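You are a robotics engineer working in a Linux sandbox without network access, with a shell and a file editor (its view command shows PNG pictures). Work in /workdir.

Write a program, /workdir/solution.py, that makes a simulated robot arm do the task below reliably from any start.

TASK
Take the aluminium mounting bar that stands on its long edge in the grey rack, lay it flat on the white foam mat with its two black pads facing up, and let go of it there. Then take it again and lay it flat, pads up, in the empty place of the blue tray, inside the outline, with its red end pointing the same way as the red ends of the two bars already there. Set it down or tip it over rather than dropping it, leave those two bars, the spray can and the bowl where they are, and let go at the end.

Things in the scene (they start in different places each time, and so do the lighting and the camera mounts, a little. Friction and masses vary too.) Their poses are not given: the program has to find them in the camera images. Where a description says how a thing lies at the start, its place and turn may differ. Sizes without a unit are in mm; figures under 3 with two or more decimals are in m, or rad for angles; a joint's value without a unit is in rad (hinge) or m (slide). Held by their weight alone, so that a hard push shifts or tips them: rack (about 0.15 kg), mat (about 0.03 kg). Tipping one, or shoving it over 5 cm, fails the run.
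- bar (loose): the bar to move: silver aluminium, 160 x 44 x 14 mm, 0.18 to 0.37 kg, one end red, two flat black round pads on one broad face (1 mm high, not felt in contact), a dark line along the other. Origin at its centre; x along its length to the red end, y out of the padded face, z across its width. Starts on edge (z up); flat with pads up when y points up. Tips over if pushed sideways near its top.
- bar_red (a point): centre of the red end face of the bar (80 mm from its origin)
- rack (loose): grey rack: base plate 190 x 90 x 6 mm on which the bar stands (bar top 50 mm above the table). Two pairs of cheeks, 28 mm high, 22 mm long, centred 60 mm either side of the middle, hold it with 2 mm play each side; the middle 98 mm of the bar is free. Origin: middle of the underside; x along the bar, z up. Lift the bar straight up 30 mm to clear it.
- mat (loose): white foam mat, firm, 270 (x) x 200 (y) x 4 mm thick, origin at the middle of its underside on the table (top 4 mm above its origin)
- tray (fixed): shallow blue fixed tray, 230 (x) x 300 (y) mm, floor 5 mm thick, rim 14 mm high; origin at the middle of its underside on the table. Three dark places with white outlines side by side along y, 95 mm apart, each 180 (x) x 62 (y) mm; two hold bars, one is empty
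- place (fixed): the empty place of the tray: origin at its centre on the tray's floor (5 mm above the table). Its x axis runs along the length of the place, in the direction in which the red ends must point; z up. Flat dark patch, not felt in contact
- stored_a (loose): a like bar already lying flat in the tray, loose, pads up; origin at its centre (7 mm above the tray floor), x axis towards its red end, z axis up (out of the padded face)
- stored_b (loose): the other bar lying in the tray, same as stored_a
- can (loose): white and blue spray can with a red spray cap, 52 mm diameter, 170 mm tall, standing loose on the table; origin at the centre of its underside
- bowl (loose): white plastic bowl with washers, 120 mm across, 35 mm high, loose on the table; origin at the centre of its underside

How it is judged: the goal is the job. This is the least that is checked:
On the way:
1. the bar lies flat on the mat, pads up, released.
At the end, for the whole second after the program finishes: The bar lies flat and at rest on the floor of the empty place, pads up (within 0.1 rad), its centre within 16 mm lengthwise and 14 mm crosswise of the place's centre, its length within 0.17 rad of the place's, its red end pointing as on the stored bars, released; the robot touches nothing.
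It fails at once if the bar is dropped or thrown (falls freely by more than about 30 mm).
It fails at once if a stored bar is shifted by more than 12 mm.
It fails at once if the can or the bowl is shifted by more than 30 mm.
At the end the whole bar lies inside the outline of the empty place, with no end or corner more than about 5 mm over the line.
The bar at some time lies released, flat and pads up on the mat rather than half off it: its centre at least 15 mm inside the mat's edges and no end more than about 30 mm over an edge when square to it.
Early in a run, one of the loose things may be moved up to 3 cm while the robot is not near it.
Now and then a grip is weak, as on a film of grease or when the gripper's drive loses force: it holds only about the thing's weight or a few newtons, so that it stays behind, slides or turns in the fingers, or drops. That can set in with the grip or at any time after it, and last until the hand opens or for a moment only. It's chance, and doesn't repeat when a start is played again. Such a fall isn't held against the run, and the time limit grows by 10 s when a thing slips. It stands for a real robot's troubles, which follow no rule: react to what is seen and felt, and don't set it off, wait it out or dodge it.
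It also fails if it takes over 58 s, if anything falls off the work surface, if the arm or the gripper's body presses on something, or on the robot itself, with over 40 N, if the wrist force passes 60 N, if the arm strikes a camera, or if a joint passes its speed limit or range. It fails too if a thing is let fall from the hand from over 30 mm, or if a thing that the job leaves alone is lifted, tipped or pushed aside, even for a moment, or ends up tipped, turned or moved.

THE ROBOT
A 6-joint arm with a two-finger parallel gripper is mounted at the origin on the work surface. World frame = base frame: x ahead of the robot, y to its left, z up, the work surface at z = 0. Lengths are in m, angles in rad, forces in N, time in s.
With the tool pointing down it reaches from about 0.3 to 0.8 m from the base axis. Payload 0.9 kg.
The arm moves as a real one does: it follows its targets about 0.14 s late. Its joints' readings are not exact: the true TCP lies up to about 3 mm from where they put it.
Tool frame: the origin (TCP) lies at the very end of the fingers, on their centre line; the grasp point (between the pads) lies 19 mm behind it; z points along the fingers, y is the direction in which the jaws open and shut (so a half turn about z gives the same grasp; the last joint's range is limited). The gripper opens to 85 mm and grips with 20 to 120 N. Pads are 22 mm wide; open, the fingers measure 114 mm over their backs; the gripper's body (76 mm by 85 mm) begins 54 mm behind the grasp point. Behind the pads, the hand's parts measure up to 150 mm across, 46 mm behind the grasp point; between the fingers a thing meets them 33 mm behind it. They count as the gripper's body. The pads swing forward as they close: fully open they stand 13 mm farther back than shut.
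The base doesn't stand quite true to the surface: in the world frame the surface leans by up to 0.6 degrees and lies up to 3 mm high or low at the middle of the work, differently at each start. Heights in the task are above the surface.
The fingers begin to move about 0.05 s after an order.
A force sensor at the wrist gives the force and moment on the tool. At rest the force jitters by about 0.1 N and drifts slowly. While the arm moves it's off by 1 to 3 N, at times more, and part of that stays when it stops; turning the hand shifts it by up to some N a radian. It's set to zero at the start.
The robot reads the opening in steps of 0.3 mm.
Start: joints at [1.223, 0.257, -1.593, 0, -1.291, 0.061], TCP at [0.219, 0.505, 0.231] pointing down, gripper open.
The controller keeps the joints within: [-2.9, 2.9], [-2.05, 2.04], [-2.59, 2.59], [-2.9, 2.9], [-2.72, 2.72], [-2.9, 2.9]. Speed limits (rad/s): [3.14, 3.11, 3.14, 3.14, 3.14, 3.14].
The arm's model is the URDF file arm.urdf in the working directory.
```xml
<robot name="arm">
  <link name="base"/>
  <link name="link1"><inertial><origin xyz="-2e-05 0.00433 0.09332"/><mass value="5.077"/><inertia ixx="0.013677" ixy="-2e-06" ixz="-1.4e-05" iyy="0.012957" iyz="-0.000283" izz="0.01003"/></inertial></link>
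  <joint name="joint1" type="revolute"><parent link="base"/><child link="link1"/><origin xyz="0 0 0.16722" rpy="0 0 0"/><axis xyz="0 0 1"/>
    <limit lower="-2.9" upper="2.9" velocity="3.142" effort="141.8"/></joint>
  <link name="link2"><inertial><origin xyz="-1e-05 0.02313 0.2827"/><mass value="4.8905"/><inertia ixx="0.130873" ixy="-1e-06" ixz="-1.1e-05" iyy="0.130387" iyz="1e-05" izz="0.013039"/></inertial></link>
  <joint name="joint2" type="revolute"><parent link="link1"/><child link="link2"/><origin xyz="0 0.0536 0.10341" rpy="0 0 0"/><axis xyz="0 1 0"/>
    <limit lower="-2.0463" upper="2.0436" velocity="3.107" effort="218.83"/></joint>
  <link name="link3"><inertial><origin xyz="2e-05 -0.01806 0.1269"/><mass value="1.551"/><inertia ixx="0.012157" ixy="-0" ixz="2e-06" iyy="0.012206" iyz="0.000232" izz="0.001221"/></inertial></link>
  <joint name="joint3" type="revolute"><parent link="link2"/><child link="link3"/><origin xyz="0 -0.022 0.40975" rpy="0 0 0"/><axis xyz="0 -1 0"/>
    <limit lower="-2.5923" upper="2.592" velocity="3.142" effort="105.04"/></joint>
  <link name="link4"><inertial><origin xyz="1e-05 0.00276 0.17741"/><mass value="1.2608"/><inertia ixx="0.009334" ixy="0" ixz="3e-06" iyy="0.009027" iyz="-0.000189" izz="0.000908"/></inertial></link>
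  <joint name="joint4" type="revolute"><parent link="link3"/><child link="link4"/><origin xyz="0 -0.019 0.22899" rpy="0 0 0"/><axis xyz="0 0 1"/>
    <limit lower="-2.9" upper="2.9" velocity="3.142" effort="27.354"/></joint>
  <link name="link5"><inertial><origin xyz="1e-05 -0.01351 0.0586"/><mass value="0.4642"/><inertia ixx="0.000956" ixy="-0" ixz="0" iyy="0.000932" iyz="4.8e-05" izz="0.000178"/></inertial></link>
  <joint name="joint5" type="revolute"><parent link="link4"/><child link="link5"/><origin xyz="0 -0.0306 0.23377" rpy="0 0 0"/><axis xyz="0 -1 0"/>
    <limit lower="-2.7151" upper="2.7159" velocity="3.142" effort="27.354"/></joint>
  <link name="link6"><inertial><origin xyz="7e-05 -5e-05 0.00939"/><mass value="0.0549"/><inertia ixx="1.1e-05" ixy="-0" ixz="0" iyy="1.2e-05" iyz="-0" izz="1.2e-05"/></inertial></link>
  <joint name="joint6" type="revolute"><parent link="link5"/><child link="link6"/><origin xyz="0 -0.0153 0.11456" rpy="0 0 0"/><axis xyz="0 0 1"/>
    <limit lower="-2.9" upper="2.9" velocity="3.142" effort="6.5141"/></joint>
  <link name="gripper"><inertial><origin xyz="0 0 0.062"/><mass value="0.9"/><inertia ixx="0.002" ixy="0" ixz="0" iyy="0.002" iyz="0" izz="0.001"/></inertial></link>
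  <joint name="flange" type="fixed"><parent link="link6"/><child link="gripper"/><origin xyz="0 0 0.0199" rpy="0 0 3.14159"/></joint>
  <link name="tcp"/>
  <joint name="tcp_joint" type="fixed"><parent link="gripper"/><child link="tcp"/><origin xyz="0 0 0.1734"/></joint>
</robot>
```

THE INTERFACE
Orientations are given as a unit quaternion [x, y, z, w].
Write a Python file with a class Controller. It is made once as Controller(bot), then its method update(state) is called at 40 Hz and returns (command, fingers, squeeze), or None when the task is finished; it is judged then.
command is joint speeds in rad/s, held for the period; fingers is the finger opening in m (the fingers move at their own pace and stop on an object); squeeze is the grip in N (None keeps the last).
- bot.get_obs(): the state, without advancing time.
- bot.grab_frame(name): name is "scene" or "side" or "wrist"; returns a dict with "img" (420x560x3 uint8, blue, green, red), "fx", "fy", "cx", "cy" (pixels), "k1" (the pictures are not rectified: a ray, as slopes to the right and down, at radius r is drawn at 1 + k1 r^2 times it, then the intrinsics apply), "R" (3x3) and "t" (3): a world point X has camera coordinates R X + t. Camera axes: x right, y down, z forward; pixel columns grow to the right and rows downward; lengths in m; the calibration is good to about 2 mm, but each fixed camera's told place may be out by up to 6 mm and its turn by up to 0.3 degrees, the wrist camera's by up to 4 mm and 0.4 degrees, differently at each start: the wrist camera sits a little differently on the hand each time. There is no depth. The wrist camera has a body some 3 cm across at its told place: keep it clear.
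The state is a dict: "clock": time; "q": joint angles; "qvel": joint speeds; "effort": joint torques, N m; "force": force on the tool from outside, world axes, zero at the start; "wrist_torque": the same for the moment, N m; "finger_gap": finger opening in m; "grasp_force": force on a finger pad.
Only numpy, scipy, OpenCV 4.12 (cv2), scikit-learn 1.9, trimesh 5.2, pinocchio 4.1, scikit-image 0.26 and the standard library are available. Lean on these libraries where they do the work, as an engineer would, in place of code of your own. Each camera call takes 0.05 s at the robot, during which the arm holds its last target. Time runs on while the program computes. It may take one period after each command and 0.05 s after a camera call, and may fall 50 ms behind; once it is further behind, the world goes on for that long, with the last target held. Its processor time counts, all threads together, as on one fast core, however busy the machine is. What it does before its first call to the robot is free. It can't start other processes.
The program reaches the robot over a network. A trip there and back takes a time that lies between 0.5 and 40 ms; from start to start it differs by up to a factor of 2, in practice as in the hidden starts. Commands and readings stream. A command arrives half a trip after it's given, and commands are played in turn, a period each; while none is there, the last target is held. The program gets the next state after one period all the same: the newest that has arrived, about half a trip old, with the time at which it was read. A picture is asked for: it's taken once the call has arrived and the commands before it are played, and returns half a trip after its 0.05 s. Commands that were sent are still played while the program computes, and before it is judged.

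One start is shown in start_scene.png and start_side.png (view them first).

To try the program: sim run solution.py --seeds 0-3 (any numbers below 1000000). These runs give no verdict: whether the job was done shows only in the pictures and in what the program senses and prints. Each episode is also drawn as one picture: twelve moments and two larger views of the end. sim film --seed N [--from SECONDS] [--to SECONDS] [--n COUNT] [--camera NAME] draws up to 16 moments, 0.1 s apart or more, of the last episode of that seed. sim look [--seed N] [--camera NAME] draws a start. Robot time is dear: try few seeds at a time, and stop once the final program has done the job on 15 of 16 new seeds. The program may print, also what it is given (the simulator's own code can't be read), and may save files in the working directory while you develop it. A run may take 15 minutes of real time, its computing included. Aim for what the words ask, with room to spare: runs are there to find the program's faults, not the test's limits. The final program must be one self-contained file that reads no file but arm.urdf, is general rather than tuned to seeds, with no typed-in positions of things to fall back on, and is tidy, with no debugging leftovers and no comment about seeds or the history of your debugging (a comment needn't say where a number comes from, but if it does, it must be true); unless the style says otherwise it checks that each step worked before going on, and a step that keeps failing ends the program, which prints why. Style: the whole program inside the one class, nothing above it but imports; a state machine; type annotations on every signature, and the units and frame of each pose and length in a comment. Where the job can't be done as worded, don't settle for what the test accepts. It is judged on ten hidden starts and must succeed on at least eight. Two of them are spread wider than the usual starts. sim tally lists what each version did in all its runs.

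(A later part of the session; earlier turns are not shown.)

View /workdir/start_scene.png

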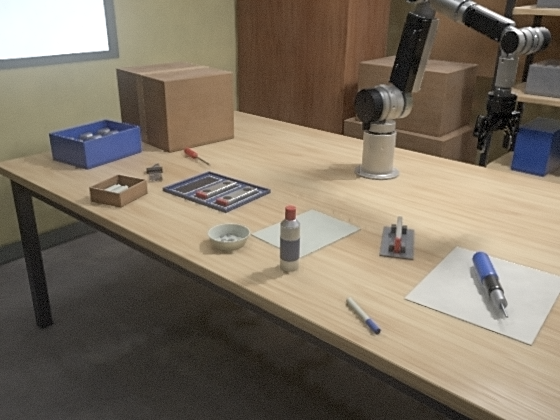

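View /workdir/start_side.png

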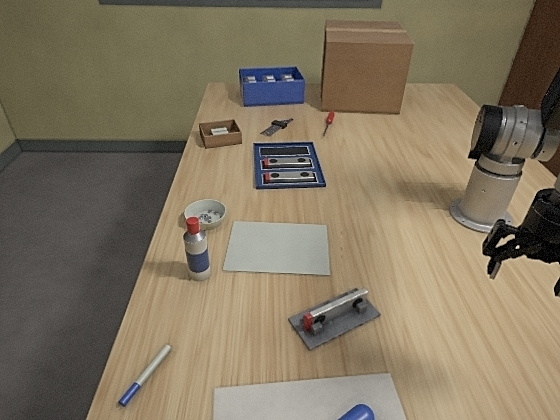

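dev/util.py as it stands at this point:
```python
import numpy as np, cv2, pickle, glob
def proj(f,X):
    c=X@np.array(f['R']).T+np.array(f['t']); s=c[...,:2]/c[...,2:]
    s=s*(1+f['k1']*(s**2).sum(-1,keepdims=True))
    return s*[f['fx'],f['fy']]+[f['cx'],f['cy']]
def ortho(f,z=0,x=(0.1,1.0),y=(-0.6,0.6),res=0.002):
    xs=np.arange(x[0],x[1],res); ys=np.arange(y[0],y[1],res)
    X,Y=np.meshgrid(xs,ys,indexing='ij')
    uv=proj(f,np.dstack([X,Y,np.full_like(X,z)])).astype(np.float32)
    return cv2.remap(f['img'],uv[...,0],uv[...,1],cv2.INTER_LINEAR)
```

```bash
cd /workdir; cat > solution.py <<'E'
from collections.abc import Callable, Generator
from dataclasses import dataclass
from enum import Enum, auto
from itertools import product
from typing import Any

import cv2
import numpy as np
import pinocchio as pin
from scipy.interpolate import CubicSpline
from scipy.optimize import differential_evolution
from scipy.spatial.transform import Rotation


class Controller:
    """Moves the mounting bar from the rack, by way of the mat, into the tray.

    The bar is taken across its thickness, stood on the mat at a slant and lowered onto
    its back; then it is taken across its width and laid in the empty place. After every
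    release, planned or not, the bar is located again and the next step is chosen from
    how it lies, so the same states check each step and repair a slip.

    Units are m, rad, s and N throughout. Frames:
      world  the robot's base; z up
      tool   origin at the fingertips when shut; z along the fingers, y along the jaws
      bar    origin at its centre; x to the red end, y out of the pads, z across the width
      place  origin on the tray's floor at its centre; x the way the red ends point, z up
    A pose is a pin.SE3. Each state is a generator that yields joint speeds, one set a
    period, and returns the next state.
    """

    class State(Enum):
        SURVEY = auto()
        READ_TRAY = auto()
        LOCATE = auto()
        CHOOSE = auto()
        TAKE = auto()
        CARRY = auto()
        SET_DOWN = auto()
        TIP_OVER = auto()
        REGRIP = auto()
        RELEASE = auto()
        RECOVER = auto()
        DONE = auto()

    class StepFailed(Exception):
        """A step did not have the effect it should have had."""

    @dataclass
    class View:
        """A picture with its calibration and the maps that are derived from it."""
        rotation: np.ndarray   # world to camera
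        position: np.ndarray   # m, the camera in the world frame
        matrix: np.ndarray     # px, intrinsics
        k1: float
        light: np.ndarray      # brightness, 0..255
        warmth: np.ndarray     # wood is positive, grey is zero, blue is negative
        red: np.ndarray        # 0..1
        slopes: list[np.ndarray]   # coarse and fine gradients of log brightness and warmth

    @dataclass
    class Edges:
        """Samples along the edges of a thing, in that thing's frame."""
        points: np.ndarray     # m
        tangents: np.ndarray
        faces: np.ndarray      # outward normals of the two faces that meet at each sample
        signed: np.ndarray     # whether it is darker to the left of the tangent

    PERIOD = 0.025                                  # s
    DEADLINE = 57.0                                 # s
    SLIP_ALLOWANCE = 10.0                           # s, added when the bar has slipped
    MAX_FAILURES = 5

    # Things; lengths in m, each in the thing's own frame.
    BAR_HALF = np.array([0.080, 0.007, 0.022])
    CAP_LENGTH, PAD_RADIUS, PAD_OFFSET = 0.012, 0.015, 0.050
    LINE_HALF = (0.055, 0.003)
    MAT_SIZE, MAT_TOP = (0.270, 0.200), 0.004
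    TRAY_SIZE, TRAY_FLOOR = (0.230, 0.300), 0.005
    PLACE_HALF, PLACE_PITCH = np.array([0.090, 0.031]), 0.095
    CAN_RADIUS, CAN_HEIGHT, CAN_CAP_Z, CAN_BAND_Z = 0.026, 0.170, 0.156, 0.055
    REACH = (0.25, 0.82)                            # m, from the base axis

    # The hand as spheres (x, y, z, radius); m, tool frame.
    HAND = np.array([[0, 0.035, -0.02, 0.025], [0, -0.035, -0.02, 0.025],
                     [0, 0.05, -0.065, 0.03], [0, -0.05, -0.065, 0.03],
                     [0, 0, -0.10, 0.055], [0, 0, -0.16, 0.055], [0, 0, -0.23, 0.05],
                     [0, 0, -0.30, 0.06], [0.079, -0.021, -0.142, 0.025]])
    PAD_HALF_WIDTH = 0.011                          # m, along tool x
    OPEN, SHUT = 0.085, 0.0                         # m, finger gaps
    SQUEEZE = 80.0                                  # N

    # Technique.
    EDGE_OVERLAP, FLAT_OVERLAP = 0.024, 0.0105      # m, of the pads on the bar
    SLANT = np.radians(42.0)                        # of the bar from upright, on the mat
    CARRY_HEIGHT = 0.046                            # m, world z of the bar's lowest point
    CREEP_SPEED = 0.014                             # m/s, when feeling for a surface
    TOUCH_FORCE, BUMP_FORCE = 4.0, 20.0             # N
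    CAN_MARGIN = 0.015                              # m

    def __init__(self, bot: Any) -> None:
        self._bot = bot
        self._model = pin.buildModelFromUrdf("arm.urdf")
        self._data = self._model.createData()
        self._tcp = self._model.getFrameId("tcp")
        self._bar_edges = self._model_bar()

        self._obs: dict[str, Any] = {}
        self._target = np.zeros(6)                  # rad, the commanded joint angles
        self._fingers = self.OPEN                   # m, the commanded gap
        self._held_width: float | None = None       # m, while the bar should be in the hand

        self._camera = np.zeros(3)                  # m, tool frame: told wrist camera place
        self._camera_error = np.zeros(3)            # m, tool frame: true less told place
        self._can: np.ndarray | None = None         # m, world x and y
        self._mat: pin.SE3 | None = None            # world; origin on its top, x along it
        self._tray = pin.SE3.Identity()             # world; origin on its floor
        self._place = pin.SE3.Identity()            # world
        self._stored = np.zeros((0, 3))             # m, world: centres of the stored bars
        self._bar: pin.SE3 | None = None            # world: where it was seen or left
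        self._grip = pin.SE3.Identity()             # the tool in the bar frame
        self._goal = pin.SE3.Identity()             # world: where the bar is to be set down
        self._after_set_down = self.State.RELEASE

        self._disturbed = False                     # the bar may lie any way up or askew
        self._left_on_mat = False                   # the last release was meant for the mat
        self._mat_done = False
        self._deadline = self.DEADLINE              # s
        self._machine = self._run()

    def update(self, state: dict[str, Any]) -> tuple[np.ndarray, float, float] | None:
        self._obs = state
        speeds = next(self._machine, None)
        return None if speeds is None else (speeds, self._fingers, self.SQUEEZE)

    # ------------------------------------------------------------------ state machine

    def _run(self) -> Generator[np.ndarray, None, None]:
        """Steps through the states; a failed step leads to RECOVER, a few times at most."""
        state, failures = self.State.SURVEY, 0
        self._target = np.array(self._obs["q"], float)
        while state is not self.State.DONE:
            if self._obs["clock"] > self._deadline:
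                print(f"Stopped before {state.name}: out of time.")
                return
            try:
                state = yield from getattr(self, "_state_" + state.name.lower())()
            except self.StepFailed as reason:
                failures += 1
                print(f"{self._obs['clock']:.1f} s: {state.name} failed: {reason}.")
                if failures > self.MAX_FAILURES:
                    print("Stopped: steps keep failing.")
                    return
                state = self.State.RECOVER
        print(f"Done after {self._obs['clock']:.1f} s: the bar lies in its place.")

    def _state_survey(self) -> Generator[np.ndarray, None, State]:
        """Calibrates the wrist camera; finds tray, mat and can with the fixed cameras."""
        yield from self._settle()
        self._calibrate_wrist_camera()
        views = self._look_from_outside()
        blue = self._plan_view(views, self.TRAY_FLOOR, lambda v: v.warmth < -0.03)
        blue = cv2.morphologyEx(blue, cv2.MORPH_CLOSE, np.ones((15, 15)))
        self._tray, quality = self._find_rectangle(blue, self.TRAY_SIZE, self.TRAY_FLOOR)
        if quality < 0.35 or self._mat is None or self._can is None:
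            raise self.StepFailed("the tray, the mat or the can is not to be seen")
        return self.State.READ_TRAY

    def _state_read_tray(self) -> Generator[np.ndarray, None, State]:
        """Measures the empty place, and the way the red ends point, from above."""
        yield from self._travel(self._look_pose(self._tray, 0.36, 0.0))
        yield from self._settle()
        self._read_tray(self._look("wrist"))
        return self.State.LOCATE

    def _state_locate(self) -> Generator[np.ndarray, None, State]:
        """Measures the bar's pose from two wrist pictures taken on either side of it."""
        if self._bar is None:
            self._bar = self._find_bar_from_outside(self._look_from_outside())
        views: list[Controller.View] = []
        for height, aside in ((0.31, 0.055), (0.25, -0.03), (0.27, 0.04)):   # m
            aim = self._bar
            yield from self._travel(self._look_pose(aim, height, aside))
            yield from self._settle()
            views = [self._look("wrist")] + views[:1]
            self._bar, quality = self._find_bar(views, aim)
            if quality < 0.12:
                self._bar, self._disturbed = None, True
                raise self.StepFailed("the bar is not where it was expected")
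            if len(views) == 2 and np.linalg.norm((self._bar.translation - aim.translation)[:2]) < 0.02:
                self._look_from_outside()
                return self.State.CHOOSE
        raise self.StepFailed("the pictures of the bar do not agree")

    def _state_choose(self) -> Generator[np.ndarray, None, State]:
        """Judges how the bar lies and plans the grip and the goal that come next."""
        yield from self._wait(self.PERIOD)
        up = self._bar.rotation[2]   # world z in the bar frame
        if self._left_on_mat and self._lies_on_mat():
            self._mat_done = True
        self._left_on_mat = False
        if self._mat_done and self._lies_in_place():
            return self.State.DONE
        headings = self._heading(self._mat) + np.arange(12) * np.pi / 6
        if abs(up[2]) > abs(up[1]):
            side = float(np.sign(up[2]))
            grips = [self._edge_grip(side, way) for way in (1, -1)]
            goals = [self._on_mat(h, -side * (np.pi / 2 - self.SLANT)) for h in headings]
            self._after_set_down = self.State.TIP_OVER
        elif up[1] > 0:
            grips = [self._flat_grip(way) for way in (1, -1)]
            goals = [self._in_place()] if self._mat_done else [self._on_mat(h) for h in headings]
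            self._after_set_down = self.State.RELEASE
        else:
            grips = [self._end_grip(end, -1, way) for end, way in product((1, -1), repeat=2)]
            goals = [self._on_end(end, h) for end, h in product((1, -1), headings)]
            self._after_set_down = self.State.REGRIP
        self._grip, self._goal = self._best_plan(grips, goals)
        return self.State.TAKE

    def _state_take(self) -> Generator[np.ndarray, None, State]:
        """Grips the bar and lifts it straight up."""
        grasp = self._bar * self._grip
        self._fingers = self._grip_width() + 0.022
        yield from self._travel(self._backed_off(grasp, 0.04))
        yield from self._move(self._backed_off(grasp, 0.008), slow=True)
        yield from self._settle()
        if (yield from self._creep(grasp)):
            if np.linalg.norm(self._tool().translation - grasp.translation) > 0.005:
                raise self.StepFailed("the fingers met something beside the bar")
            yield from self._move(self._backed_off(self._tool(), 0.002), slow=True)
        yield from self._close_on_bar()
        yield from self._move(self._lifted(self._bar) * self._grip, slow=True)
        return self.State.CARRY

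    def _state_carry(self) -> Generator[np.ndarray, None, State]:
        """Brings the bar over its goal and looks how it sits in the hand."""
        yield from self._move(self._lifted(self._goal) * self._grip, slow=True)
        yield from self._settle()
        self._check_grip()
        return self.State.SET_DOWN

    def _state_set_down(self) -> Generator[np.ndarray, None, State]:
        """Lowers the bar until the wrist feels the surface."""
        resting = self._goal * self._grip
        yield from self._move(self._raised(resting, 0.010), slow=True)
        yield from self._settle()
        if not (yield from self._creep(self._raised(resting, -0.010))):
            raise self.StepFailed("no surface was felt under the bar")
        self._bar = self._tool() * self._grip.inverse()
        return self._after_set_down

    def _state_tip_over(self) -> Generator[np.ndarray, None, State]:
        """Lets the slanted bar sink along the lower finger as the hand draws aside."""
        self._held_width = None
        tool = self._tool()
        upward = tool.rotation[:, 1] * np.sign(tool.rotation[2, 1])   # world, along the jaws
        aside = -tool.rotation[:, 2] * [1, 1, 0]                      # world, level
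        aside /= np.linalg.norm(aside)
        opening = 0.022                                               # m
        opened = pin.SE3(tool.rotation, tool.translation + upward * opening / 2)
        yield from self._move(opened, slow=True, gap=self._grip_width() + opening)
        drawn = pin.SE3(tool.rotation, opened.translation + aside * 0.045)
        yield from self._move(drawn, slow=True, least_time=0.9)
        yield from self._move(self._backed_off(drawn, 0.06))
        self._bar = self._on_mat(self._heading(self._goal))
        self._left_on_mat, self._disturbed = True, False
        return self.State.LOCATE

    def _state_regrip(self) -> Generator[np.ndarray, None, State]:
        """Swings the hand over the bar, which stands on end, to grip it from the pads' side."""
        yield from self._let_go(0.024)
        end = float(np.sign(self._grip.translation[0]))
        grips = [self._end_grip(end, 1, way) for way in (1, -1)]
        grip = max(grips, key=lambda g: g.rotation[:, 1] @ self._grip.rotation[:, 1])
        self._grip = grip
        yield from self._move(self._bar * grip, slow=True)
        yield from self._close_on_bar()
        yield from self._move(self._lifted(self._bar) * grip, slow=True)
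        away = -end * self._bar.rotation[:, 1]   # world: where the red end will point
        self._goal = self._on_mat(float(np.arctan2(away[1], away[0])))
        self._after_set_down = self.State.RELEASE
        return self.State.CARRY

    def _state_release(self) -> Generator[np.ndarray, None, State]:
        """Opens the fingers a little and withdraws along them."""
        yield from self._let_go(0.014)
        yield from self._move(self._backed_off(self._tool(), 0.05))
        self._left_on_mat, self._disturbed = not self._mat_done, False
        return self.State.LOCATE

    def _state_recover(self) -> Generator[np.ndarray, None, State]:
        """Sets down whatever is still held, frees the hand and starts again by looking."""
        self._left_on_mat = False
        yield from self._wait(0.3)
        if self._held_width is not None:
            yield from self._creep(self._raised(self._tool(), -0.08))
            self._bar, self._disturbed = self._tool() * self._grip.inverse(), True
        self._held_width = None
        self._fingers = min(max(self._obs["finger_gap"], self._grip_width()) + 0.014, self.OPEN)
        yield from self._wait(0.4)
        height = self._tool().translation[2]   # m, world
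        yield from self._move(self._raised(self._tool(), max(0.11 - height, 0.03)))
        if len(self._stored):
            return self.State.LOCATE
        self._fingers = self.OPEN
        yield from self._wait(0.6)
        return self.State.SURVEY

    # ------------------------------------------------------------------ grips and goals

    def _grip_pose(self, along: np.ndarray, jaws: np.ndarray, tips: np.ndarray,
                   width: float) -> pin.SE3:
        """The tool in the bar frame, with the fingertips at `tips` (m) when `width` (m) apart."""
        link, offset = 0.057, 0.005   # m, the linkage that swings the pads
        setback = link - np.sqrt(link ** 2 - (width / 2 - offset) ** 2)
        return pin.SE3(np.column_stack([np.cross(jaws, along), jaws, along]), tips + along * setback)

    def _edge_grip(self, side: float, way: float) -> pin.SE3:
        """Across the thickness, from the narrow face whose normal is `side` times bar z."""
        out = np.array([0, 0, side])
        return self._grip_pose(-out, np.array([0.0, way, 0]),
                               out * (self.BAR_HALF[2] - self.EDGE_OVERLAP), 2 * self.BAR_HALF[1])

    def _flat_grip(self, way: float) -> pin.SE3:
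        """Across the width, from the padded face."""
        out = np.array([0, 1.0, 0])
        return self._grip_pose(-out, np.array([0, 0.0, way]),
                               out * (self.BAR_HALF[1] - self.FLAT_OVERLAP), 2 * self.BAR_HALF[2])

    def _end_grip(self, end: float, face: float, way: float) -> pin.SE3:
        """Across the width near one end, at 45 degrees to that end and to one broad face."""
        tips = np.array([end * 0.056, face * 0.003, 0])   # m, bar frame
        return self._grip_pose(-np.array([end, face, 0]) / np.sqrt(2), np.array([0, 0.0, way]),
                               tips, 2 * self.BAR_HALF[2])

    def _grip_width(self) -> float:
        """The bar's size between the jaws in the planned grip, m."""
        return float(2 * self.BAR_HALF[np.argmax(np.abs(self._grip.rotation[:, 1]))])

    def _resting(self, rotation: np.ndarray, support: np.ndarray) -> pin.SE3:
        """World pose of the bar, so turned, centred over a point (m, world) it rests on."""
        return pin.SE3(rotation, support + [0, 0, np.abs(rotation[2]) @ self.BAR_HALF])

    def _on_mat(self, heading: float, roll: float = 0.0) -> pin.SE3:
        """World pose of the bar on the middle of the mat, `roll` (rad) from lying pads up."""
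        rotation = Rotation.from_euler("ZX", [heading, np.pi / 2 + roll]).as_matrix()
        return self._resting(rotation, self._mat.translation)

    def _on_end(self, end: float, heading: float) -> pin.SE3:
        """World pose of the bar standing on the middle of the mat with the given end up."""
        rotation = Rotation.from_euler("ZY", [heading, -end * np.pi / 2]).as_matrix()
        return self._resting(rotation, self._mat.translation)

    def _in_place(self) -> pin.SE3:
        """World pose of the bar when the job is done."""
        rotation = self._place.rotation @ Rotation.from_euler("X", np.pi / 2).as_matrix()
        return self._resting(rotation, self._place.translation)

    def _lifted(self, bar: pin.SE3) -> pin.SE3:
        """A world pose of the bar, raised to carrying height."""
        lowest = bar.translation[2] - np.abs(bar.rotation[2]) @ self.BAR_HALF   # m, world
        height = self.CARRY_HEIGHT + abs(self._grip.translation[0]) / 2         # m, room to swing
        return self._raised(bar, max(height - lowest, 0.035))

    def _corners(self, frame: pin.SE3) -> np.ndarray:
        """The bar's corners (m) in a frame whose world pose is given."""
        bar = frame.actInv(self._bar)
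        return np.array(list(product((1, -1), repeat=3))) * self.BAR_HALF @ bar.rotation.T + bar.translation

    def _lies_flat(self, support: pin.SE3) -> bool:
        """Whether the bar lies pads up at the height of the support's origin (world)."""
        height = support.actInv(self._bar).translation[2] - self.BAR_HALF[1]   # m
        return bool(self._bar.rotation[2, 1] > np.cos(0.09) and abs(height) < 0.010)

    def _lies_on_mat(self) -> bool:
        inside = np.abs(self._corners(self._mat)[:, :2]) < np.array(self.MAT_SIZE) / 2
        return self._lies_flat(self._mat) and bool(inside.all())

    def _lies_in_place(self) -> bool:
        inside = np.abs(self._corners(self._place)[:, :2]) < self.PLACE_HALF
        same_way = self._bar.rotation[:, 0] @ self._place.rotation[:, 0] > 0
        return self._lies_flat(self._place) and bool(inside.all() and same_way)

    def _best_plan(self, grips: list[pin.SE3], goals: list[pin.SE3]) -> tuple[pin.SE3, pin.SE3]:
        """The reachable pair of grip (bar frame) and goal (world) that needs least motion."""
        plans = []
        for grip in grips:
            start = self._reach(self._bar * grip)
            for goal in goals if start is not None else []:
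                if (goal * grip).rotation[2, 2] > -0.6:
                    continue
                end = self._reach(goal * grip)
                if end is None:
                    continue
                cost = np.linalg.norm(start - self._target) + np.linalg.norm(end - start)
                cost += 1.5 * (1 - goal.rotation[:, 0] @ self._place.rotation[:, 0])
                cost += self._awkwardness(start) + self._awkwardness(end)
                plans.append((cost, start, grip, goal))
        for _, start, grip, goal in sorted(plans, key=lambda plan: plan[0]):
            if self._path(start, self._raised(goal * grip, self.CARRY_HEIGHT)) is not None:
                return grip, goal
        raise self.StepFailed("no grip on the bar is within reach and clear of the can")

    def _look_pose(self, thing: pin.SE3, height: float, aside: float) -> pin.SE3:
        """World pose of the tool that shows a thing (world) lengthwise, clear of the fingers.

        The camera is `height` (m) over the table and `aside` (m) along tool y from the thing.
        """
        options = []
        for rise, turn in product((0.0, 0.07), np.arange(4) * np.pi / 2):
            rotation = Rotation.from_euler("ZX", [self._heading(thing) + turn, np.pi]).as_matrix()
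            camera = np.append(thing.translation[:2], height + rise)   # m, world
            pose = pin.SE3(rotation, camera + rotation @ ([0.12 * height, aside, 0] - self._camera))
            joints = self._reach(pose)
            if joints is not None:
                cost = np.linalg.norm(joints - self._target) + self._awkwardness(joints)
                options.append((cost + 20 * rise + 2 * abs(np.sin(turn)), pose))
        if not options:
            raise self.StepFailed("there is no viewpoint within reach")
        return min(options, key=lambda option: option[0])[1]

    @staticmethod
    def _heading(pose: pin.SE3) -> float:
        """The direction of a pose's x axis about world z, rad."""
        return float(np.arctan2(pose.rotation[1, 0], pose.rotation[0, 0]))

    @staticmethod
    def _raised(pose: pin.SE3, height: float) -> pin.SE3:
        """A world pose moved by `height` (m) along world z."""
        return pin.SE3(pose.rotation, pose.translation + [0, 0, height])

    @staticmethod
    def _backed_off(tool: pin.SE3, distance: float) -> pin.SE3:
        """A world pose of the tool moved back by `distance` (m) along the fingers."""
        return pin.SE3(tool.rotation, tool.translation - distance * tool.rotation[:, 2])

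    # ------------------------------------------------------------------ kinematics

    def _forward(self, joints: np.ndarray) -> pin.SE3:
        """World pose of the tool."""
        pin.framesForwardKinematics(self._model, self._data, joints)
        return self._data.oMf[self._tcp].copy()

    def _tool(self) -> pin.SE3:
        """Commanded world pose of the tool."""
        return self._forward(self._target)

    def _inverse(self, tool: pin.SE3, seed: np.ndarray) -> np.ndarray | None:
        """Joint angles near `seed` for a world pose of the tool."""
        joints = seed.copy()
        for _ in range(40):
            error = pin.log6(self._forward(joints).actInv(tool)).vector
            if np.linalg.norm(error) < 1e-5:
                return joints
            jacobian = pin.computeFrameJacobian(self._model, self._data, joints, self._tcp)
            step = np.linalg.solve(jacobian.T @ jacobian + 1e-5 * np.eye(6), jacobian.T @ error)
            joints += step * min(1.0, 0.5 / np.abs(step).max())
        return None

    def _reach(self, tool: pin.SE3) -> np.ndarray | None:
        """Allowed joint angles, elbow up and wrist bent down, for a world pose of the tool."""
        azimuth = np.arctan2(tool.translation[1], tool.translation[0])
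        seed = np.array([azimuth, 0.4, -1.7, 0.0, -1.04, azimuth - self._heading(tool)])
        joints = self._inverse(tool, seed)
        if joints is None:
            return None
        joints[5] = (joints[5] + np.pi) % (2 * np.pi) - np.pi
        return joints if self._allowed(joints) else None

    def _allowed(self, joints: np.ndarray) -> bool:
        """Within the joints' ranges, away from a straight wrist and clear of the can."""
        return bool(np.all(np.abs(joints) < self._model.upperPositionLimit - 0.06)
                    and joints[4] < -0.2 and self._clearance(joints) > self.CAN_MARGIN)

    def _awkwardness(self, joints: np.ndarray) -> float:
        """A cost, in rad of motion, for being near the can, a straight wrist or a limit."""
        return float(40 * max(0.06 - self._clearance(joints), 0) + 5 * max(joints[4] + 0.6, 0)
                     + 2 * max(abs(joints[5]) - 2.2, 0))

    def _clearance(self, joints: np.ndarray) -> float:
        """The distance from the hand to the can, m."""
        if self._can is None:
            return np.inf
        tool = self._forward(joints)
        centres = self.HAND[:, :3] @ tool.rotation.T + tool.translation   # m, world
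        beside = np.linalg.norm(centres[:, :2] - self._can, axis=1) - self.CAN_RADIUS
        above = centres[:, 2] - self.CAN_HEIGHT
        return float(np.min(np.hypot(np.maximum(beside, 0), np.maximum(above, 0)) - self.HAND[:, 3]))

    def _path(self, start: np.ndarray, goal: pin.SE3) -> np.ndarray | None:
        """Joint angles along an arc about the base to a world pose of the tool."""
        end = self._reach(goal)
        if end is None:
            return None
        x, y, z = np.array([self._forward(start).translation, goal.translation]).T
        polar = np.array([np.hypot(x, y), np.arctan2(y, x), z])
        knots = [start]
        for share in np.linspace(0, 1, 13)[1:-1]:
            radius, azimuth, height = polar @ [1 - share, share]
            seed = start + share * (end - start)
            position = np.array([radius * np.cos(azimuth), radius * np.sin(azimuth), height])
            joints = self._inverse(pin.SE3(self._forward(seed).rotation, position), seed)
            if joints is None or not self._allowed(joints):
                return None
            knots.append(joints)
        return np.array(knots + [end])

    # ------------------------------------------------------------------ motion

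    def _step(self, joints: np.ndarray) -> Generator[np.ndarray, None, None]:
        """Commands new joint angles for one period, and watches that a held bar stays."""
        speeds = (joints - self._target) / self.PERIOD
        self._target = joints
        yield speeds
        if self._held_width is not None and self._obs["finger_gap"] < self._held_width - 0.004:
            self._lose_bar()

    def _lose_bar(self) -> None:
        """Notes that the bar has left the hand, and fails the step."""
        self._held_width, self._disturbed = None, True
        self._bar = self._forward(np.array(self._obs["q"])) * self._grip.inverse()
        self._deadline = self.DEADLINE + self.SLIP_ALLOWANCE
        raise self.StepFailed("the bar slipped out of the fingers")

    def _wait(self, duration: float) -> Generator[np.ndarray, None, None]:
        for _ in range(round(duration / self.PERIOD)):
            yield from self._step(self._target)

    def _settle(self) -> Generator[np.ndarray, None, None]:
        """Waits for the arm to catch up with its target."""
        for _ in range(24):
            yield from self._step(self._target)
            if np.abs(self._obs["qvel"]).max() < 0.015 and np.abs(self._obs["q"] - self._target).max() < 0.005:
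                return

    def _travel(self, goal: pin.SE3) -> Generator[np.ndarray, None, None]:
        """Moves the empty hand to a world pose, over the can if that is in the way."""
        if self._path(self._target, goal) is None:
            for pose in (self._tool(), goal):
                rise = max(self.CAN_HEIGHT + 0.04 - pose.translation[2], 0.0)   # m
                yield from self._move(self._raised(pose, rise))
        yield from self._move(goal)

    def _move(self, goal: pin.SE3, slow: bool = False, gap: float | None = None,
              least_time: float = 0.3) -> Generator[np.ndarray, None, None]:
        """Moves the tool smoothly to a world pose, and the fingers with it to `gap` (m)."""
        knots = self._path(self._target, goal)
        if knots is None:
            raise self.StepFailed("the way is out of reach or too near the can")
        length = np.linalg.norm(goal.translation - self._tool().translation)   # m
        turn = np.abs(np.diff(knots, axis=0)).max() * (len(knots) - 1)         # rad
        # Peak speed and acceleration of the tool (m/s, m/s^2) and a joint (rad/s, rad/s^2).
        speed, push, spin, spin_up = (0.45, 1.2, 1.6, 4.5) if slow else (1.1, 3.0, 2.2, 8.0)
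        duration = max(least_time, 1.875 * length / speed, 1.875 * turn / spin,
                       np.sqrt(5.77 * length / push), np.sqrt(5.77 * turn / spin_up))
        curve = CubicSpline(np.linspace(0, 1, len(knots)), knots)
        force, first_gap = np.array(self._obs["force"]), self._obs["finger_gap"]
        trail = [self._target]
        for time in np.linspace(0, 1, int(duration / self.PERIOD) + 2)[1:]:
            share = time ** 3 * (10 - 15 * time + 6 * time ** 2)
            if gap is not None:
                self._fingers = first_gap + share * (gap - first_gap)
            yield from self._step(curve(share))
            trail.append(self._target)
            if np.linalg.norm(self._obs["force"] - force) > self.BUMP_FORCE:
                yield from self._retrace(trail)
                raise self.StepFailed("the hand bumped into something")

    def _creep(self, goal: pin.SE3) -> Generator[np.ndarray, None, bool]:
        """Moves slowly to a nearby world pose of the tool; stops early and says so on a touch."""
        start, end = self._target, self._inverse(goal, self._target)
        if end is None:
            raise self.StepFailed("the way down is out of reach")
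        way = goal.translation - self._tool().translation   # m, world
        length = np.linalg.norm(way)
        force = np.array(self._obs["force"])
        shares = np.linspace(0, 1, int(length / self.CREEP_SPEED / self.PERIOD) + 2)[1:]
        trail = [start]
        for share in np.append(shares, np.ones(6)):
            yield from self._step(start + share * (end - start))
            trail.append(self._target)
            if (force - self._obs["force"]) @ way > self.TOUCH_FORCE * length:
                yield from self._retrace(trail)
                return True
        return False

    def _retrace(self, trail: list[np.ndarray]) -> Generator[np.ndarray, None, None]:
        """Takes back the commands that the lagging arm has not yet carried out."""
        for joints in trail[::-1][1:8]:
            yield from self._step(joints)

    def _close_on_bar(self) -> Generator[np.ndarray, None, None]:
        """Shuts the fingers and checks that they stop on the bar."""
        self._fingers = self.SHUT
        gaps = []
        for _ in range(40):
            yield from self._step(self._target)
            gaps.append(self._obs["finger_gap"])
            if len(gaps) > 10 and gaps[-5] - gaps[-1] < 0.0005:
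                break
        if abs(gaps[-1] - self._grip_width()) > 0.004:
            self._disturbed = True
            raise self.StepFailed(f"the fingers stopped {1000 * gaps[-1]:.0f} mm apart")
        self._held_width = self._grip_width()

    def _let_go(self, room: float) -> Generator[np.ndarray, None, None]:
        """Opens the fingers `room` (m) wider than the bar."""
        self._held_width = None
        self._fingers = self._grip_width() + room
        for _ in range(40):
            yield from self._step(self._target)
            if self._obs["finger_gap"] > self._fingers - 0.002:
                return
        raise self.StepFailed("the fingers did not open")

    # ------------------------------------------------------------------ pictures

    def _look(self, name: str) -> View:
        """Takes a picture; a wrist picture is cut off above the fingertips."""
        frame = self._bot.grab_frame(name)
        if name != "wrist":
            return self._make_view(frame, len(frame["img"]), (1.3, 0.8))
        view = self._make_view(frame, int(frame["cy"] + 0.12 * frame["fy"]), (3.0, 1.0))
        view.position = view.position + self._tool().rotation @ self._camera_error
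        return view

    def _make_view(self, frame: dict[str, Any], rows: int, blurs: tuple[float, float]) -> View:
        """The maps of a frame's upper rows, with gradients at two blurs (px)."""
        blue, green, red = cv2.split(frame["img"][:rows].astype(np.float32))
        total = blue + green + red + 30
        warmth = (red - blue) / (red + blue + 20)
        redness = cv2.GaussianBlur(np.minimum(red - 2 * green + blue, red - green) / total, (0, 0), 0.7)
        slopes = []
        for blur in blurs:
            smooth = cv2.GaussianBlur(cv2.merge([np.log(total), 1.5 * warmth]), (0, 0), blur)
            slopes.append(np.dstack([cv2.Sobel(smooth, -1, *order, scale=blur / 8)
                                     for order in ((1, 0), (0, 1))]))
        rotation = np.array(frame["R"])
        matrix = np.array([[frame["fx"], 0, frame["cx"]], [0, frame["fy"], frame["cy"]], [0, 0, 1]])
        return self.View(rotation, -rotation.T @ frame["t"], matrix, float(frame["k1"]), total / 3,
                         warmth, np.clip((redness - 0.04) / 0.07, 0, 1), slopes)

    @staticmethod
    def _sample_rays(view: View, image: np.ndarray, right: np.ndarray, down: np.ndarray) -> np.ndarray:
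        """Values of one of a view's maps along rays given as slopes; zero outside it."""
        radius2 = np.minimum(right * right + down * down, 2)
        gain = 1 + view.k1 * radius2
        (fx, _, cx), (_, fy, cy), _ = view.matrix.tolist()
        return cv2.remap(image, np.float32(right * gain * fx + cx), np.float32(down * gain * fy + cy),
                         cv2.INTER_LINEAR)

    def _sample(self, view: View, image: np.ndarray, points: np.ndarray) -> np.ndarray:
        """Values of one of a view's maps at a table of points (m, world)."""
        x, y, z = np.moveaxis((points - view.position) @ view.rotation.T, -1, 0)
        z = np.maximum(z, 0.01)
        return self._sample_rays(view, np.asarray(image, np.float32), x / z, y / z)

    def _red_spots(self, view: View, heights: np.ndarray) -> np.ndarray:
        """Points (m, world) within reach where rays to red spots pass the given heights (m)."""
        _, _, stats, centres = cv2.connectedComponentsWithStats(np.uint8(view.red > 0.5))
        centres = centres[1:][stats[1:, cv2.CC_STAT_AREA] >= 8]
        if not len(centres):
            return np.zeros((0, 3))
        slopes = cv2.undistortPoints(centres[:, None], view.matrix, np.array([view.k1, 0, 0, 0]))[:, 0]
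        rays = np.column_stack([slopes, np.ones(len(slopes))]) @ view.rotation
        depths = (heights - view.position[2]) / rays[:, 2:]
        points = (view.position + depths[..., None] * rays[:, None])[depths > 0]
        radii = np.linalg.norm(points[:, :2], axis=1)
        return points[(radii > self.REACH[0] - 0.1) & (radii < self.REACH[1] + 0.15)]

    @staticmethod
    def _optimise(score: Callable[[np.ndarray], np.ndarray], spans: np.ndarray,
                  rounds: int) -> tuple[np.ndarray, float]:
        """The offsets within +-`spans` that score best, and that score."""
        result = differential_evolution(
            lambda units: -score(units.T * spans), [(-1, 1)] * len(spans), x0=np.zeros(len(spans)),
            popsize=8, maxiter=rounds, tol=0, mutation=(0.4, 0.9), recombination=0.9, polish=False,
            vectorized=True, updating="deferred", rng=0)
        return result.x * spans, -float(result.fun)

    # ------------------------------------------------------------------ mat, can and tray

    PLAN_CELL = 0.005                               # m
    PLAN = np.moveaxis(np.mgrid[0:1:PLAN_CELL, -0.9:0.9:PLAN_CELL], 0, -1)   # m, world x and y

    def _plan_view(self, views: list[View], height: float,
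                   test: Callable[[View], np.ndarray]) -> np.ndarray:
        """The share of views in which each cell of PLAN, at `height` (m), passes a test."""
        points = np.dstack([self.PLAN, np.full(self.PLAN.shape[:2], height)])
        return np.mean([self._sample(view, test(view), points) for view in views], axis=0)

    def _find_rectangle(self, plan: np.ndarray, size: tuple[float, float], height: float,
                        near: pin.SE3 | None = None) -> tuple[pin.SE3, float]:
        """World pose and quality (1 at best) of a filled rectangle of `size` (m) in a plan view."""
        radii = np.linalg.norm(self.PLAN, axis=2)
        possible = (radii > self.REACH[0]) & (radii < self.REACH[1])
        turns = np.radians(np.arange(-90, 90, 5))
        if near is not None:
            possible &= np.linalg.norm(self.PLAN - near.translation[:2], axis=2) < 0.06
            turns = self._heading(near) + np.radians(np.arange(-15, 16, 3))
        x, y = np.mgrid[-45:46, -45:46] * self.PLAN_CELL
        best = (pin.SE3.Identity(), -np.inf)
        for turn in turns:
            outside = np.maximum(np.abs(x * np.cos(turn) + y * np.sin(turn)) - size[0] / 2,
                                 np.abs(y * np.cos(turn) - x * np.sin(turn)) - size[1] / 2)   # m
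            inner, ring = outside < 0, (outside >= 0) & (outside < 0.025)
            fit = cv2.filter2D(plan, -1, np.float32(inner / inner.sum() - ring / ring.sum()))
            cell = np.unravel_index(np.argmax(np.where(possible, fit, -1)), fit.shape)
            if fit[cell] > best[1]:
                rotation = Rotation.from_euler("Z", turn).as_matrix()
                best = (pin.SE3(rotation, np.append(self.PLAN[cell], height)), float(fit[cell]))
        return best

    def _look_from_outside(self) -> list[View]:
        """Takes both fixed pictures and updates the mat and the can, which may have been moved."""
        views = [self._look("side"), self._look("scene")]

        def is_white(view: Controller.View) -> np.ndarray:
            warmth, light = (np.median(self._plan_view([view], 0, lambda _: image)[60:160, 90:270])
                             for image in (view.warmth, view.light))
            return (np.abs(view.warmth) < 0.55 * warmth) & (view.light > 0.7 * light)

        white = self._plan_view(views, self.MAT_TOP, is_white)
        mat, quality = self._find_rectangle(white, self.MAT_SIZE, self.MAT_TOP, self._mat)
        if quality > 0.4:
            self._mat = mat

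        caps = np.vstack([self._red_spots(view, np.array([self.CAN_CAP_Z])) for view in views])
        if len(caps):
            bands = caps + [0, 0, self.CAN_BAND_Z - self.CAN_CAP_Z]
            votes = sum(self._sample(view, cv2.blur(view.red, (5, 5)), caps[None])
                        + self._sample(view, cv2.blur(view.warmth, (5, 5)) < 0, bands[None])
                        for view in views)[0]
            if votes.max() > (1.5 if self._can is None else 2.5):
                self._can = caps[np.argmax(votes), :2]
        return views

    def _read_tray(self, view: View) -> None:
        """Fits the three white outlines, then tells the places apart by their red ends."""
        ridge = cv2.morphologyEx(np.log(view.light), cv2.MORPH_TOPHAT, np.ones((7, 7)))
        ridge = np.minimum(ridge, 0.9)
        run = np.linspace(-1, 1, 24)
        outline = [(x, side) for x in run for side in (1, -1)]
        outline += [(end, y) for y in run[::2] for end in (1, -1)]
        centres = np.outer([-1, 0, 1], [0, self.PLACE_PITCH, 0])   # m, tray frame
        points = (np.pad(outline * self.PLACE_HALF, ((0, 0), (0, 1))) + centres[:, None]).reshape(-1, 3)

        # Offsets are world x, y, z (m) and a turn about z (rad).
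        for blur, spans in ((4.0, [0.025, 0.025, 0.01, 0.12]), (1.0, [0.004, 0.004, 0.008, 0.02])):
            image = cv2.GaussianBlur(ridge, (0, 0), blur)

            def score(offsets: np.ndarray) -> np.ndarray:
                turns = Rotation.from_euler("Z", offsets[:, 3:]).as_matrix() @ self._tray.rotation
                world = points @ turns.transpose(0, 2, 1) + self._tray.translation + offsets[:, None, :3]
                return self._sample(view, image, world).mean(axis=1)

            offset, quality = self._optimise(score, np.array(spans), 35)
            self._tray = pin.SE3(Rotation.from_euler("Z", offset[3]).as_matrix() @ self._tray.rotation,
                                 self._tray.translation + offset[:3])

        # The share of red in a patch at each end of each place, at the height of a bar's top.
        patch = np.array(list(product(np.linspace(0.062, 0.086, 9), np.linspace(-0.015, 0.015, 7), [0.014])))
        patches = np.array([centre + patch * [end, 1, 1] for end in (1, -1) for centre in centres])
        red = self._sample(view, view.red, patches @ self._tray.rotation.T + self._tray.translation)
        red = red.mean(axis=1).reshape(2, 3)
        end = int(np.argmax(red.sum(axis=1)))
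        order = np.argsort(red[end])
        if quality < 0.2 or red[end, order[1]] < max(0.04, 3 * red[end, order[0]]):
            raise self.StepFailed("the tray does not show two bars and an empty place")
        centres = centres @ self._tray.rotation.T + self._tray.translation   # m, world
        half_turns = Rotation.from_euler("Z", np.pi * end).as_matrix()
        self._place = pin.SE3(self._tray.rotation @ half_turns, centres[order[0]])
        self._stored = centres[order[1:]] + [0, 0, self.BAR_HALF[1]]

    # ------------------------------------------------------------------ edge models

    def _make_edges(self, segments: list[tuple[Any, Any, Any, Any, bool]], spacing: float) -> Edges:
        """Samples segments (start, end, normal, normal, signed) about `spacing` (m) apart."""
        samples = []
        for start, end, first, second, signed in segments:
            span = np.subtract(end, start)
            length = np.linalg.norm(span)
            count = max(round(length / spacing), 1)
            samples += [(start + span * (i + 0.5) / count, span / length, (first, second), signed)
                        for i in range(count)]
        return self.Edges(*(np.array(column, np.float32) for column in zip(*samples)))

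    def _model_bar(self) -> Edges:
        """The bar's twelve edges, the rim of its red end, its pads and its dark line."""
        half, axes = self.BAR_HALF, np.eye(3)
        segments = []
        for along, a, b in ((0, 1, 2), (1, 2, 0), (2, 0, 1)):
            for first, second in product((axes[a], -axes[a]), (axes[b], -axes[b])):
                middle = (first + second) * half
                segments.append((middle - axes[along] * half, middle + axes[along] * half,
                                 first, second, False))
        for across, normal in ((2, axes[1]), (2, -axes[1]), (1, axes[2]), (1, -axes[2])):
            middle = normal * half + [half[0] - self.CAP_LENGTH, 0, 0]
            segments.append((middle - axes[across] * half, middle + axes[across] * half,
                             normal, normal, False))
        angles = np.linspace(0, 2 * np.pi, 13)
        circle = self.PAD_RADIUS * np.column_stack([np.sin(angles), 0 * angles, np.cos(angles)])
        for x in (self.PAD_OFFSET, -self.PAD_OFFSET):
            rim = circle + [x, half[1] + 0.0005, 0]
            segments += [(p, q, axes[1], axes[1], True) for p, q in zip(rim, rim[1:])]
        x, z = self.LINE_HALF
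        for way in (1, -1):
            segments.append(([way * x, -half[1], way * z], [-way * x, -half[1], way * z],
                             -axes[1], -axes[1], True))
        return self._make_edges(segments, 0.007)

    def _edge_score(self, view: View, level: int, edges: Edges, rotations: np.ndarray,
                    positions: np.ndarray) -> np.ndarray:
        """For each world pose of a model, how many of its samples lie on an edge in the view."""
        turns = np.float32(view.rotation @ rotations)
        origins = np.float32((positions - view.position) @ view.rotation.T)
        x, y, z = np.moveaxis(turns @ edges.points.T + origins[..., None], 1, 0)
        tx, ty, tz = np.moveaxis(turns @ edges.tangents.T, 1, 0)
        right, down = x / z, y / z
        tx, ty = tx - right * tz, ty - down * tz
        length = np.sqrt(tx * tx + ty * ty) + 1e-6
        eyes = -np.einsum("nij,ni->nj", turns, origins)   # m, the camera in the model's frame
        facing = np.maximum(*(eyes @ normals.T - np.sum(normals * edges.points, axis=1)
                              for normals in np.moveaxis(edges.faces, 1, 0))) / z
        slopes = self._sample_rays(view, view.slopes[level], right, down)
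        light = (slopes[..., 2] * tx - slopes[..., 0] * ty) / length
        colour = (slopes[..., 3] * tx - slopes[..., 1] * ty) / length
        strength = np.where(edges.signed, light, np.sqrt(light * light + colour * colour))
        evidence = strength / (np.abs(strength) + 0.08) - 0.25 * (strength != 0)
        return np.sum(evidence * np.minimum(length, 1) * np.clip(5 * facing, 0, 1), axis=1)

    def _calibrate_wrist_camera(self) -> None:
        """Finds the wrist camera's true place on the hand from the open fingers' outlines."""
        frame = self._bot.grab_frame("wrist")
        view = self._make_view(frame, len(frame["img"]), (2.5, 1.0))
        tool = self._forward(np.array(self._obs["q"]))
        self._camera = tool.actInv(view.position)
        x, y, z = self.PAD_HALF_WIDTH, self._obs["finger_gap"] / 2, -0.013   # m, tool frame
        back = (0, 0, -1)
        segments = [((x, -y, z), (-x, -y, z), back, back, True),
                    ((-x, y, z), (x, y, z), back, back, True),
                    ((x, -y - 0.006, z), (x, -y, z), back, back, True),
                    ((x, y, z), (x, y + 0.006, z), back, back, True),
                    ((-x, y, z - 0.025), (-x, y, z), back, back, True)]
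        edges = self._make_edges(segments, 0.001)
        edges.faces[:] = self._camera / np.linalg.norm(self._camera)
        shift = np.zeros(3)   # m, tool frame: of the fingers, as the told camera sees them
        for level, span in enumerate((0.006, 0.0015)):
            def score(offsets: np.ndarray) -> np.ndarray:
                return self._edge_score(view, level, edges, np.tile(tool.rotation, (len(offsets), 1, 1)),
                                        (shift + offsets) @ tool.rotation.T + tool.translation)

            shift = shift + self._optimise(score, np.full(3, span), 25)[0]
        self._camera_error = -shift

    # ------------------------------------------------------------------ the bar

    def _bar_score(self, views: list[View], level: int, rotations: np.ndarray,
                   positions: np.ndarray) -> np.ndarray:
        """How well each world pose of the bar fits the views; about 0.4 for a good fit."""
        half = self.BAR_HALF
        cap = np.array(list(product(half[0] - self.CAP_LENGTH * np.array([0.25, 0.75]),
                                    half[1] * np.array([-0.6, 0.6]), half[2] * np.array([-0.8, 0, 0.8]))))
        caps = cap @ rotations.transpose(0, 2, 1) + positions[:, None]   # m, world
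        score = sum(self._edge_score(view, level, self._bar_edges, rotations, positions) / 100
                    + 0.1 * self._sample(view, view.red, caps).mean(axis=1) for view in views)
        lowest = positions[:, 2] - np.abs(rotations[:, 2]) @ half        # m, world
        stored = np.all(np.abs(positions[:, None] - self._stored) < [0.02, 0.02, 0.008], axis=2).any(axis=1)
        return score / len(views) - stored - 20 * np.maximum(-0.01 - lowest, 0)

    def _refine_bar(self, views: list[View], level: int, bar: pin.SE3, spans: np.ndarray,
                    rounds: int) -> tuple[pin.SE3, float]:
        """Improves a world pose by shifts (m) along and turns (rad) about the bar's own axes."""
        def poses(offsets: np.ndarray) -> tuple[np.ndarray, np.ndarray]:
            return (bar.rotation @ Rotation.from_rotvec(offsets[:, 3:]).as_matrix(),
                    offsets[:, :3] @ bar.rotation.T + bar.translation)

        offset, quality = self._optimise(lambda o: self._bar_score(views, level, *poses(o)), spans, rounds)
        rotations, positions = poses(offset[None])
        return pin.SE3(rotations[0], positions[0]), quality

    def _bar_candidates(self, views: list[View], spots: np.ndarray, rolls: np.ndarray,
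                        pitches: np.ndarray, count: int) -> list[pin.SE3]:
        """The best few distinct world poses of a bar with its red end at a spot (m, world)."""
        angles = np.array(list(product(np.radians(np.arange(0, 360, 3)), pitches, rolls)))
        turns = Rotation.from_euler("ZYX", angles).as_matrix()
        rotations = np.tile(turns, (len(spots), 1, 1))
        positions = np.repeat(spots, len(turns), axis=0)
        positions -= rotations[:, :, 0] * (self.BAR_HALF[0] - self.CAP_LENGTH / 2)
        scores = np.zeros(len(positions))
        for i in range(0, len(scores), 300):
            scores[i:i + 300] = self._bar_score(views, 0, rotations[i:i + 300], positions[i:i + 300])
        found = []
        while len(found) < count and np.isfinite(scores).any():
            best = np.argmax(scores)
            found.append(pin.SE3(rotations[best], positions[best]))
            alike = np.einsum("nij,ij->n", rotations, rotations[best]) > 1 + 2 * np.cos(0.6)
            scores[alike & (np.linalg.norm(positions - positions[best], axis=1) < 0.04)] = -np.inf
        return found

    def _find_bar_from_outside(self, views: list[View]) -> pin.SE3:
        """A rough world pose of the bar from the fixed cameras."""
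        rolls = np.arange(4 if self._disturbed else 1) * np.pi / 2
        fits = []
        for view in views:
            spots = self._red_spots(view, np.array([0.012, 0.03] if self._disturbed else [0.03]))
            spots = spots[np.linalg.norm(spots[:, :2], axis=1) < self.REACH[1]]
            for bar in self._bar_candidates([view], spots, rolls, np.zeros(1), 3):
                bar, quality = self._refine_bar([view], 1, bar, np.array([0.008] * 3 + [0.08] * 3), 10)
                cap = bar.act(np.array([self.BAR_HALF[0] - self.CAP_LENGTH / 2, 0, 0]))   # m, world
                seen_red = sum(self._sample(v, cv2.dilate(v.red, np.ones((7, 7))), cap[None, None])[0, 0]
                               for v in views)
                if np.linalg.norm(bar.translation - self._stored, axis=1).min() > 0.035:
                    fits.append((quality + 0.15 * seen_red, bar))
        if not fits:
            raise self.StepFailed("the fixed cameras do not show the bar")
        return max(fits, key=lambda fit: fit[0])[1]

    def _find_bar(self, views: list[View], expected: pin.SE3) -> tuple[pin.SE3, float]:
        """The bar's world pose from wrist pictures, and the quality of the fit."""
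        wide = np.array([0.008, 0.008, 0.008, 0.3, 0.12, 0.12])       # m and rad, bar frame
        narrow = np.array([0.002, 0.003, 0.003, 0.1, 0.04, 0.04])
        starts = [expected]
        if len(views) == 1 or self._disturbed:
            spots = self._red_spots(views[0], np.array([0.012, 0.028, 0.045]))
            spots = spots[np.linalg.norm(spots - expected.translation, axis=1) < 0.22]
            if self._disturbed:
                starts += self._bar_candidates(views, spots, np.arange(8) * np.pi / 4, np.zeros(1), 5)
            else:
                roll = np.arctan2(expected.rotation[2, 1], expected.rotation[2, 2])
                rolls = np.round(roll / (np.pi / 2)) * np.pi / 2 + np.array([0, np.pi / 2, np.pi, -np.pi / 2])
                starts += self._bar_candidates(views, spots, rolls, np.zeros(1), 2)
        fits = [self._refine_bar(views, 0, start, wide, 14)[0] for start in starts]
        fits = [self._refine_bar(views, 1, fit, narrow, 12) for fit in fits]
        return self._refine_bar(views, 1, max(fits, key=lambda fit: fit[1])[0], narrow, 25)

    def _check_grip(self) -> None:
        """Measures whether the bar has slid or turned between the pads, and allows for it."""
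        if self._grip.translation[0] > 0.03:
            return
        views = [self._look("wrist")]
        tool = self._forward(np.array(self._obs["q"]))
        jaws = np.abs(self._grip.rotation[:, 1])   # bar frame
        spans = np.concatenate([(1 - jaws) * 0.012 + 0.001, jaws * 0.25])
        bar, _ = self._refine_bar(views, 0, tool * self._grip.inverse(), spans, 25)
        bar, quality = self._refine_bar(views, 1, bar, spans / 4, 25)
        self._seen = (bar.actInv(tool), quality)
E
cat > dev/dbg.py <<'E'
import sys, os, time, pickle, importlib.util
import numpy as np
spec=importlib.util.spec_from_file_location('sol','/workdir/solution.py'); sol=importlib.util.module_from_spec(spec); sys.modules['sol']=sol; spec.loader.exec_module(sol)
import pinocchio as pin
from scipy.spatial.transform import Rotation
np.set_printoptions(precision=1,suppress=True,linewidth=200)
def fmt(T): return f"{T.translation*1000} ypr {np.degrees(Rotation.from_matrix(T.rotation).as_euler('ZYX'))}"
class Bot:
    def __init__(s,bot,c): s.bot=bot; s.c=c
    def grab_frame(s,n):
        f=s.bot.grab_frame(n); s.c.frames.append(dict(f,name=n,q=np.array(s.c._obs['q']),target=s.c._target.copy(),gap=s.c._obs['finger_gap'],clock=s.c._obs['clock'],state=s.c.cur)); return f
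class Controller(sol.Controller):
    def __init__(s,bot):
        s.frames=[]; s.log=[]; s.fits=[]; s.cur=''
        super().__init__(Bot(bot,s))
        for st in s.State:
            n='_state_'+st.name.lower()
            if hasattr(s,n): setattr(s,n,s.wrap(st.name,getattr(s,n)))
    def wrap(s,name,fn):
        def g():
            s.cur=name; t=s._obs['clock']
            r=yield from fn()
            extra=''
            if name=='SURVEY': extra=f"camerr {s._camera_error*1000} mat {fmt(s._mat)} can {s._can*1000} tray {fmt(s._tray)}"
            if name=='READ_TRAY': extra=f"place {fmt(s._place)}"
            if name=='LOCATE': extra=f"bar {fmt(s._bar)} q={s.fits[-1][2]:.2f} in place {fmt(s._place.actInv(s._bar))}"
            if name=='CHOOSE': extra=f"goal {fmt(s._goal)} mat {s._mat.translation*1000} can {s._can*1000} matdone {s._mat_done}"
            if name=='TAKE': extra=f"gap {s._obs['finger_gap']*1000:.1f} gf {s._obs['grasp_force']:.0f}"
            if name=='CARRY': extra=f"grip {fmt(s._grip)}"+(f" seen {fmt(s._grip*s._seen[0].inverse())} {s._seen[1]:.2f}" if hasattr(s,'_seen') else '')
            if name=='SET_DOWN': extra=f"dz {(s._bar.translation-s._goal.translation)*1000}"
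            print(f"{t:5.1f}-{s._obs['clock']:5.1f} {name} {extra}")
            return r
        return g
    def _find_bar(s,views,exp):
        t=time.process_time(); r=super()._find_bar(views,exp); s.fits.append((len(s.frames)-1,r[0].homogeneous,r[1],exp.homogeneous,len(views),s._disturbed,time.process_time()-t)); return r
    def update(s,st):
        try: r=super().update(st)
        except Exception:
            s.save(); raise
        s.log.append((dict(st),s._target.copy(),s._fingers,s.cur))
        if r is None: s.save()
        return r
    def save(s):
        n='data/run_%d_%d.pkl'%(time.time(),os.getpid()); print(n)
        pickle.dump(dict(frames=s.frames,log=s.log,fits=s.fits,camerr=s._camera_error,stored=s._stored,place=s._place.homogeneous),open(n,'wb'))
E
cat > dev/off.py <<'E'
import sys; sys.path.insert(0,'/workdir/dev'); sys.path.insert(0,'/workdir')
from util import *
import time, pinocchio as pin
from solution import Controller
from scipy.spatial.transform import Rotation
np.set_printoptions(precision=1,suppress=True,linewidth=200)
def fmt(T): return f"{T.translation*1000} ypr {np.degrees(Rotation.from_matrix(T.rotation).as_euler('ZYX'))}"
class Bot:
    f={}
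    def grab_frame(s,n): return s.f[n]
def setf(c,f):
    c._bot.f[f['name']]=f; c._target=np.array(f.get('target',f['q'])); c._obs=dict(q=np.array(f['q']),finger_gap=f['gap'],clock=0)
def draw(c,f,T,scale=2,edges=None):
    f=dict(f)
    if f['name']=='wrist': f['t']=np.array(f['t'])-np.array(f['R'])@c._forward(np.array(f['q'])).rotation@c._camera_error
    im=cv2.resize(f['img'],None,fx=scale,fy=scale,interpolation=cv2.INTER_CUBIC)
    e=edges or c._bar_edges; eye=T.actInv(-np.array(f['R']).T@f['t'])
    vis=(np.einsum('mkj,mj->mk',e.faces,eye-e.points)>0).any(1)
    for u in proj(f,e.points[vis]@T.rotation.T+T.translation): cv2.circle(im,tuple(np.round((u+.5)*scale-.5).astype(int).tolist()),1,(0,255,0),-1)
    return im
E
cat > dev/t1.py <<'E'
from off import *
ims=[]
for p in sorted(glob.glob('/workdir/data/survey_*')):
    fr,log=pickle.load(open(p,'rb')); c=Controller(Bot())
    for f in fr[:3]: setf(c,f)
    t=time.time(); g=c._state_survey()
    c._obs['qvel']=np.zeros(6)
    try:
        while 1: next(g)
    except StopIteration: pass
    print('survey',time.time()-t,c._camera_error*1000,'mat',fmt(c._mat),'can',c._can*1000,'tray',fmt(c._tray))
    setf(c,fr[6]); t=time.time()
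    try: c._read_tray(c._look('wrist')); print('tray',time.time()-t,fmt(c._tray),fmt(c._place))
    except Exception as e: print(e,fmt(c._tray)); c._stored=np.array([c._tray.act(np.array([0,y,.007])) for y in (-.095,0,.095)])
    t=time.time(); b=c._find_bar_from_outside(c._look_from_outside()); print('out',time.time()-t,fmt(b))
    setf(c,fr[3]); v=[c._look('wrist')]; t=time.time(); b,q=c._find_bar(v,b); print('w1',time.time()-t,fmt(b),q)
    setf(c,fr[4]); v=[c._look('wrist')]+v; t=time.time(); b,q=c._find_bar(v,b); print('w2',time.time()-t,fmt(b),q)
    ims.append(np.hstack([draw(c,fr[i],b)[:500,200:1000] for i in (3,4)]))
cv2.imwrite('/workdir/m.png',np.vstack(ims))
E
OMP_NUM_THREADS=1 python dev/t1.py
```

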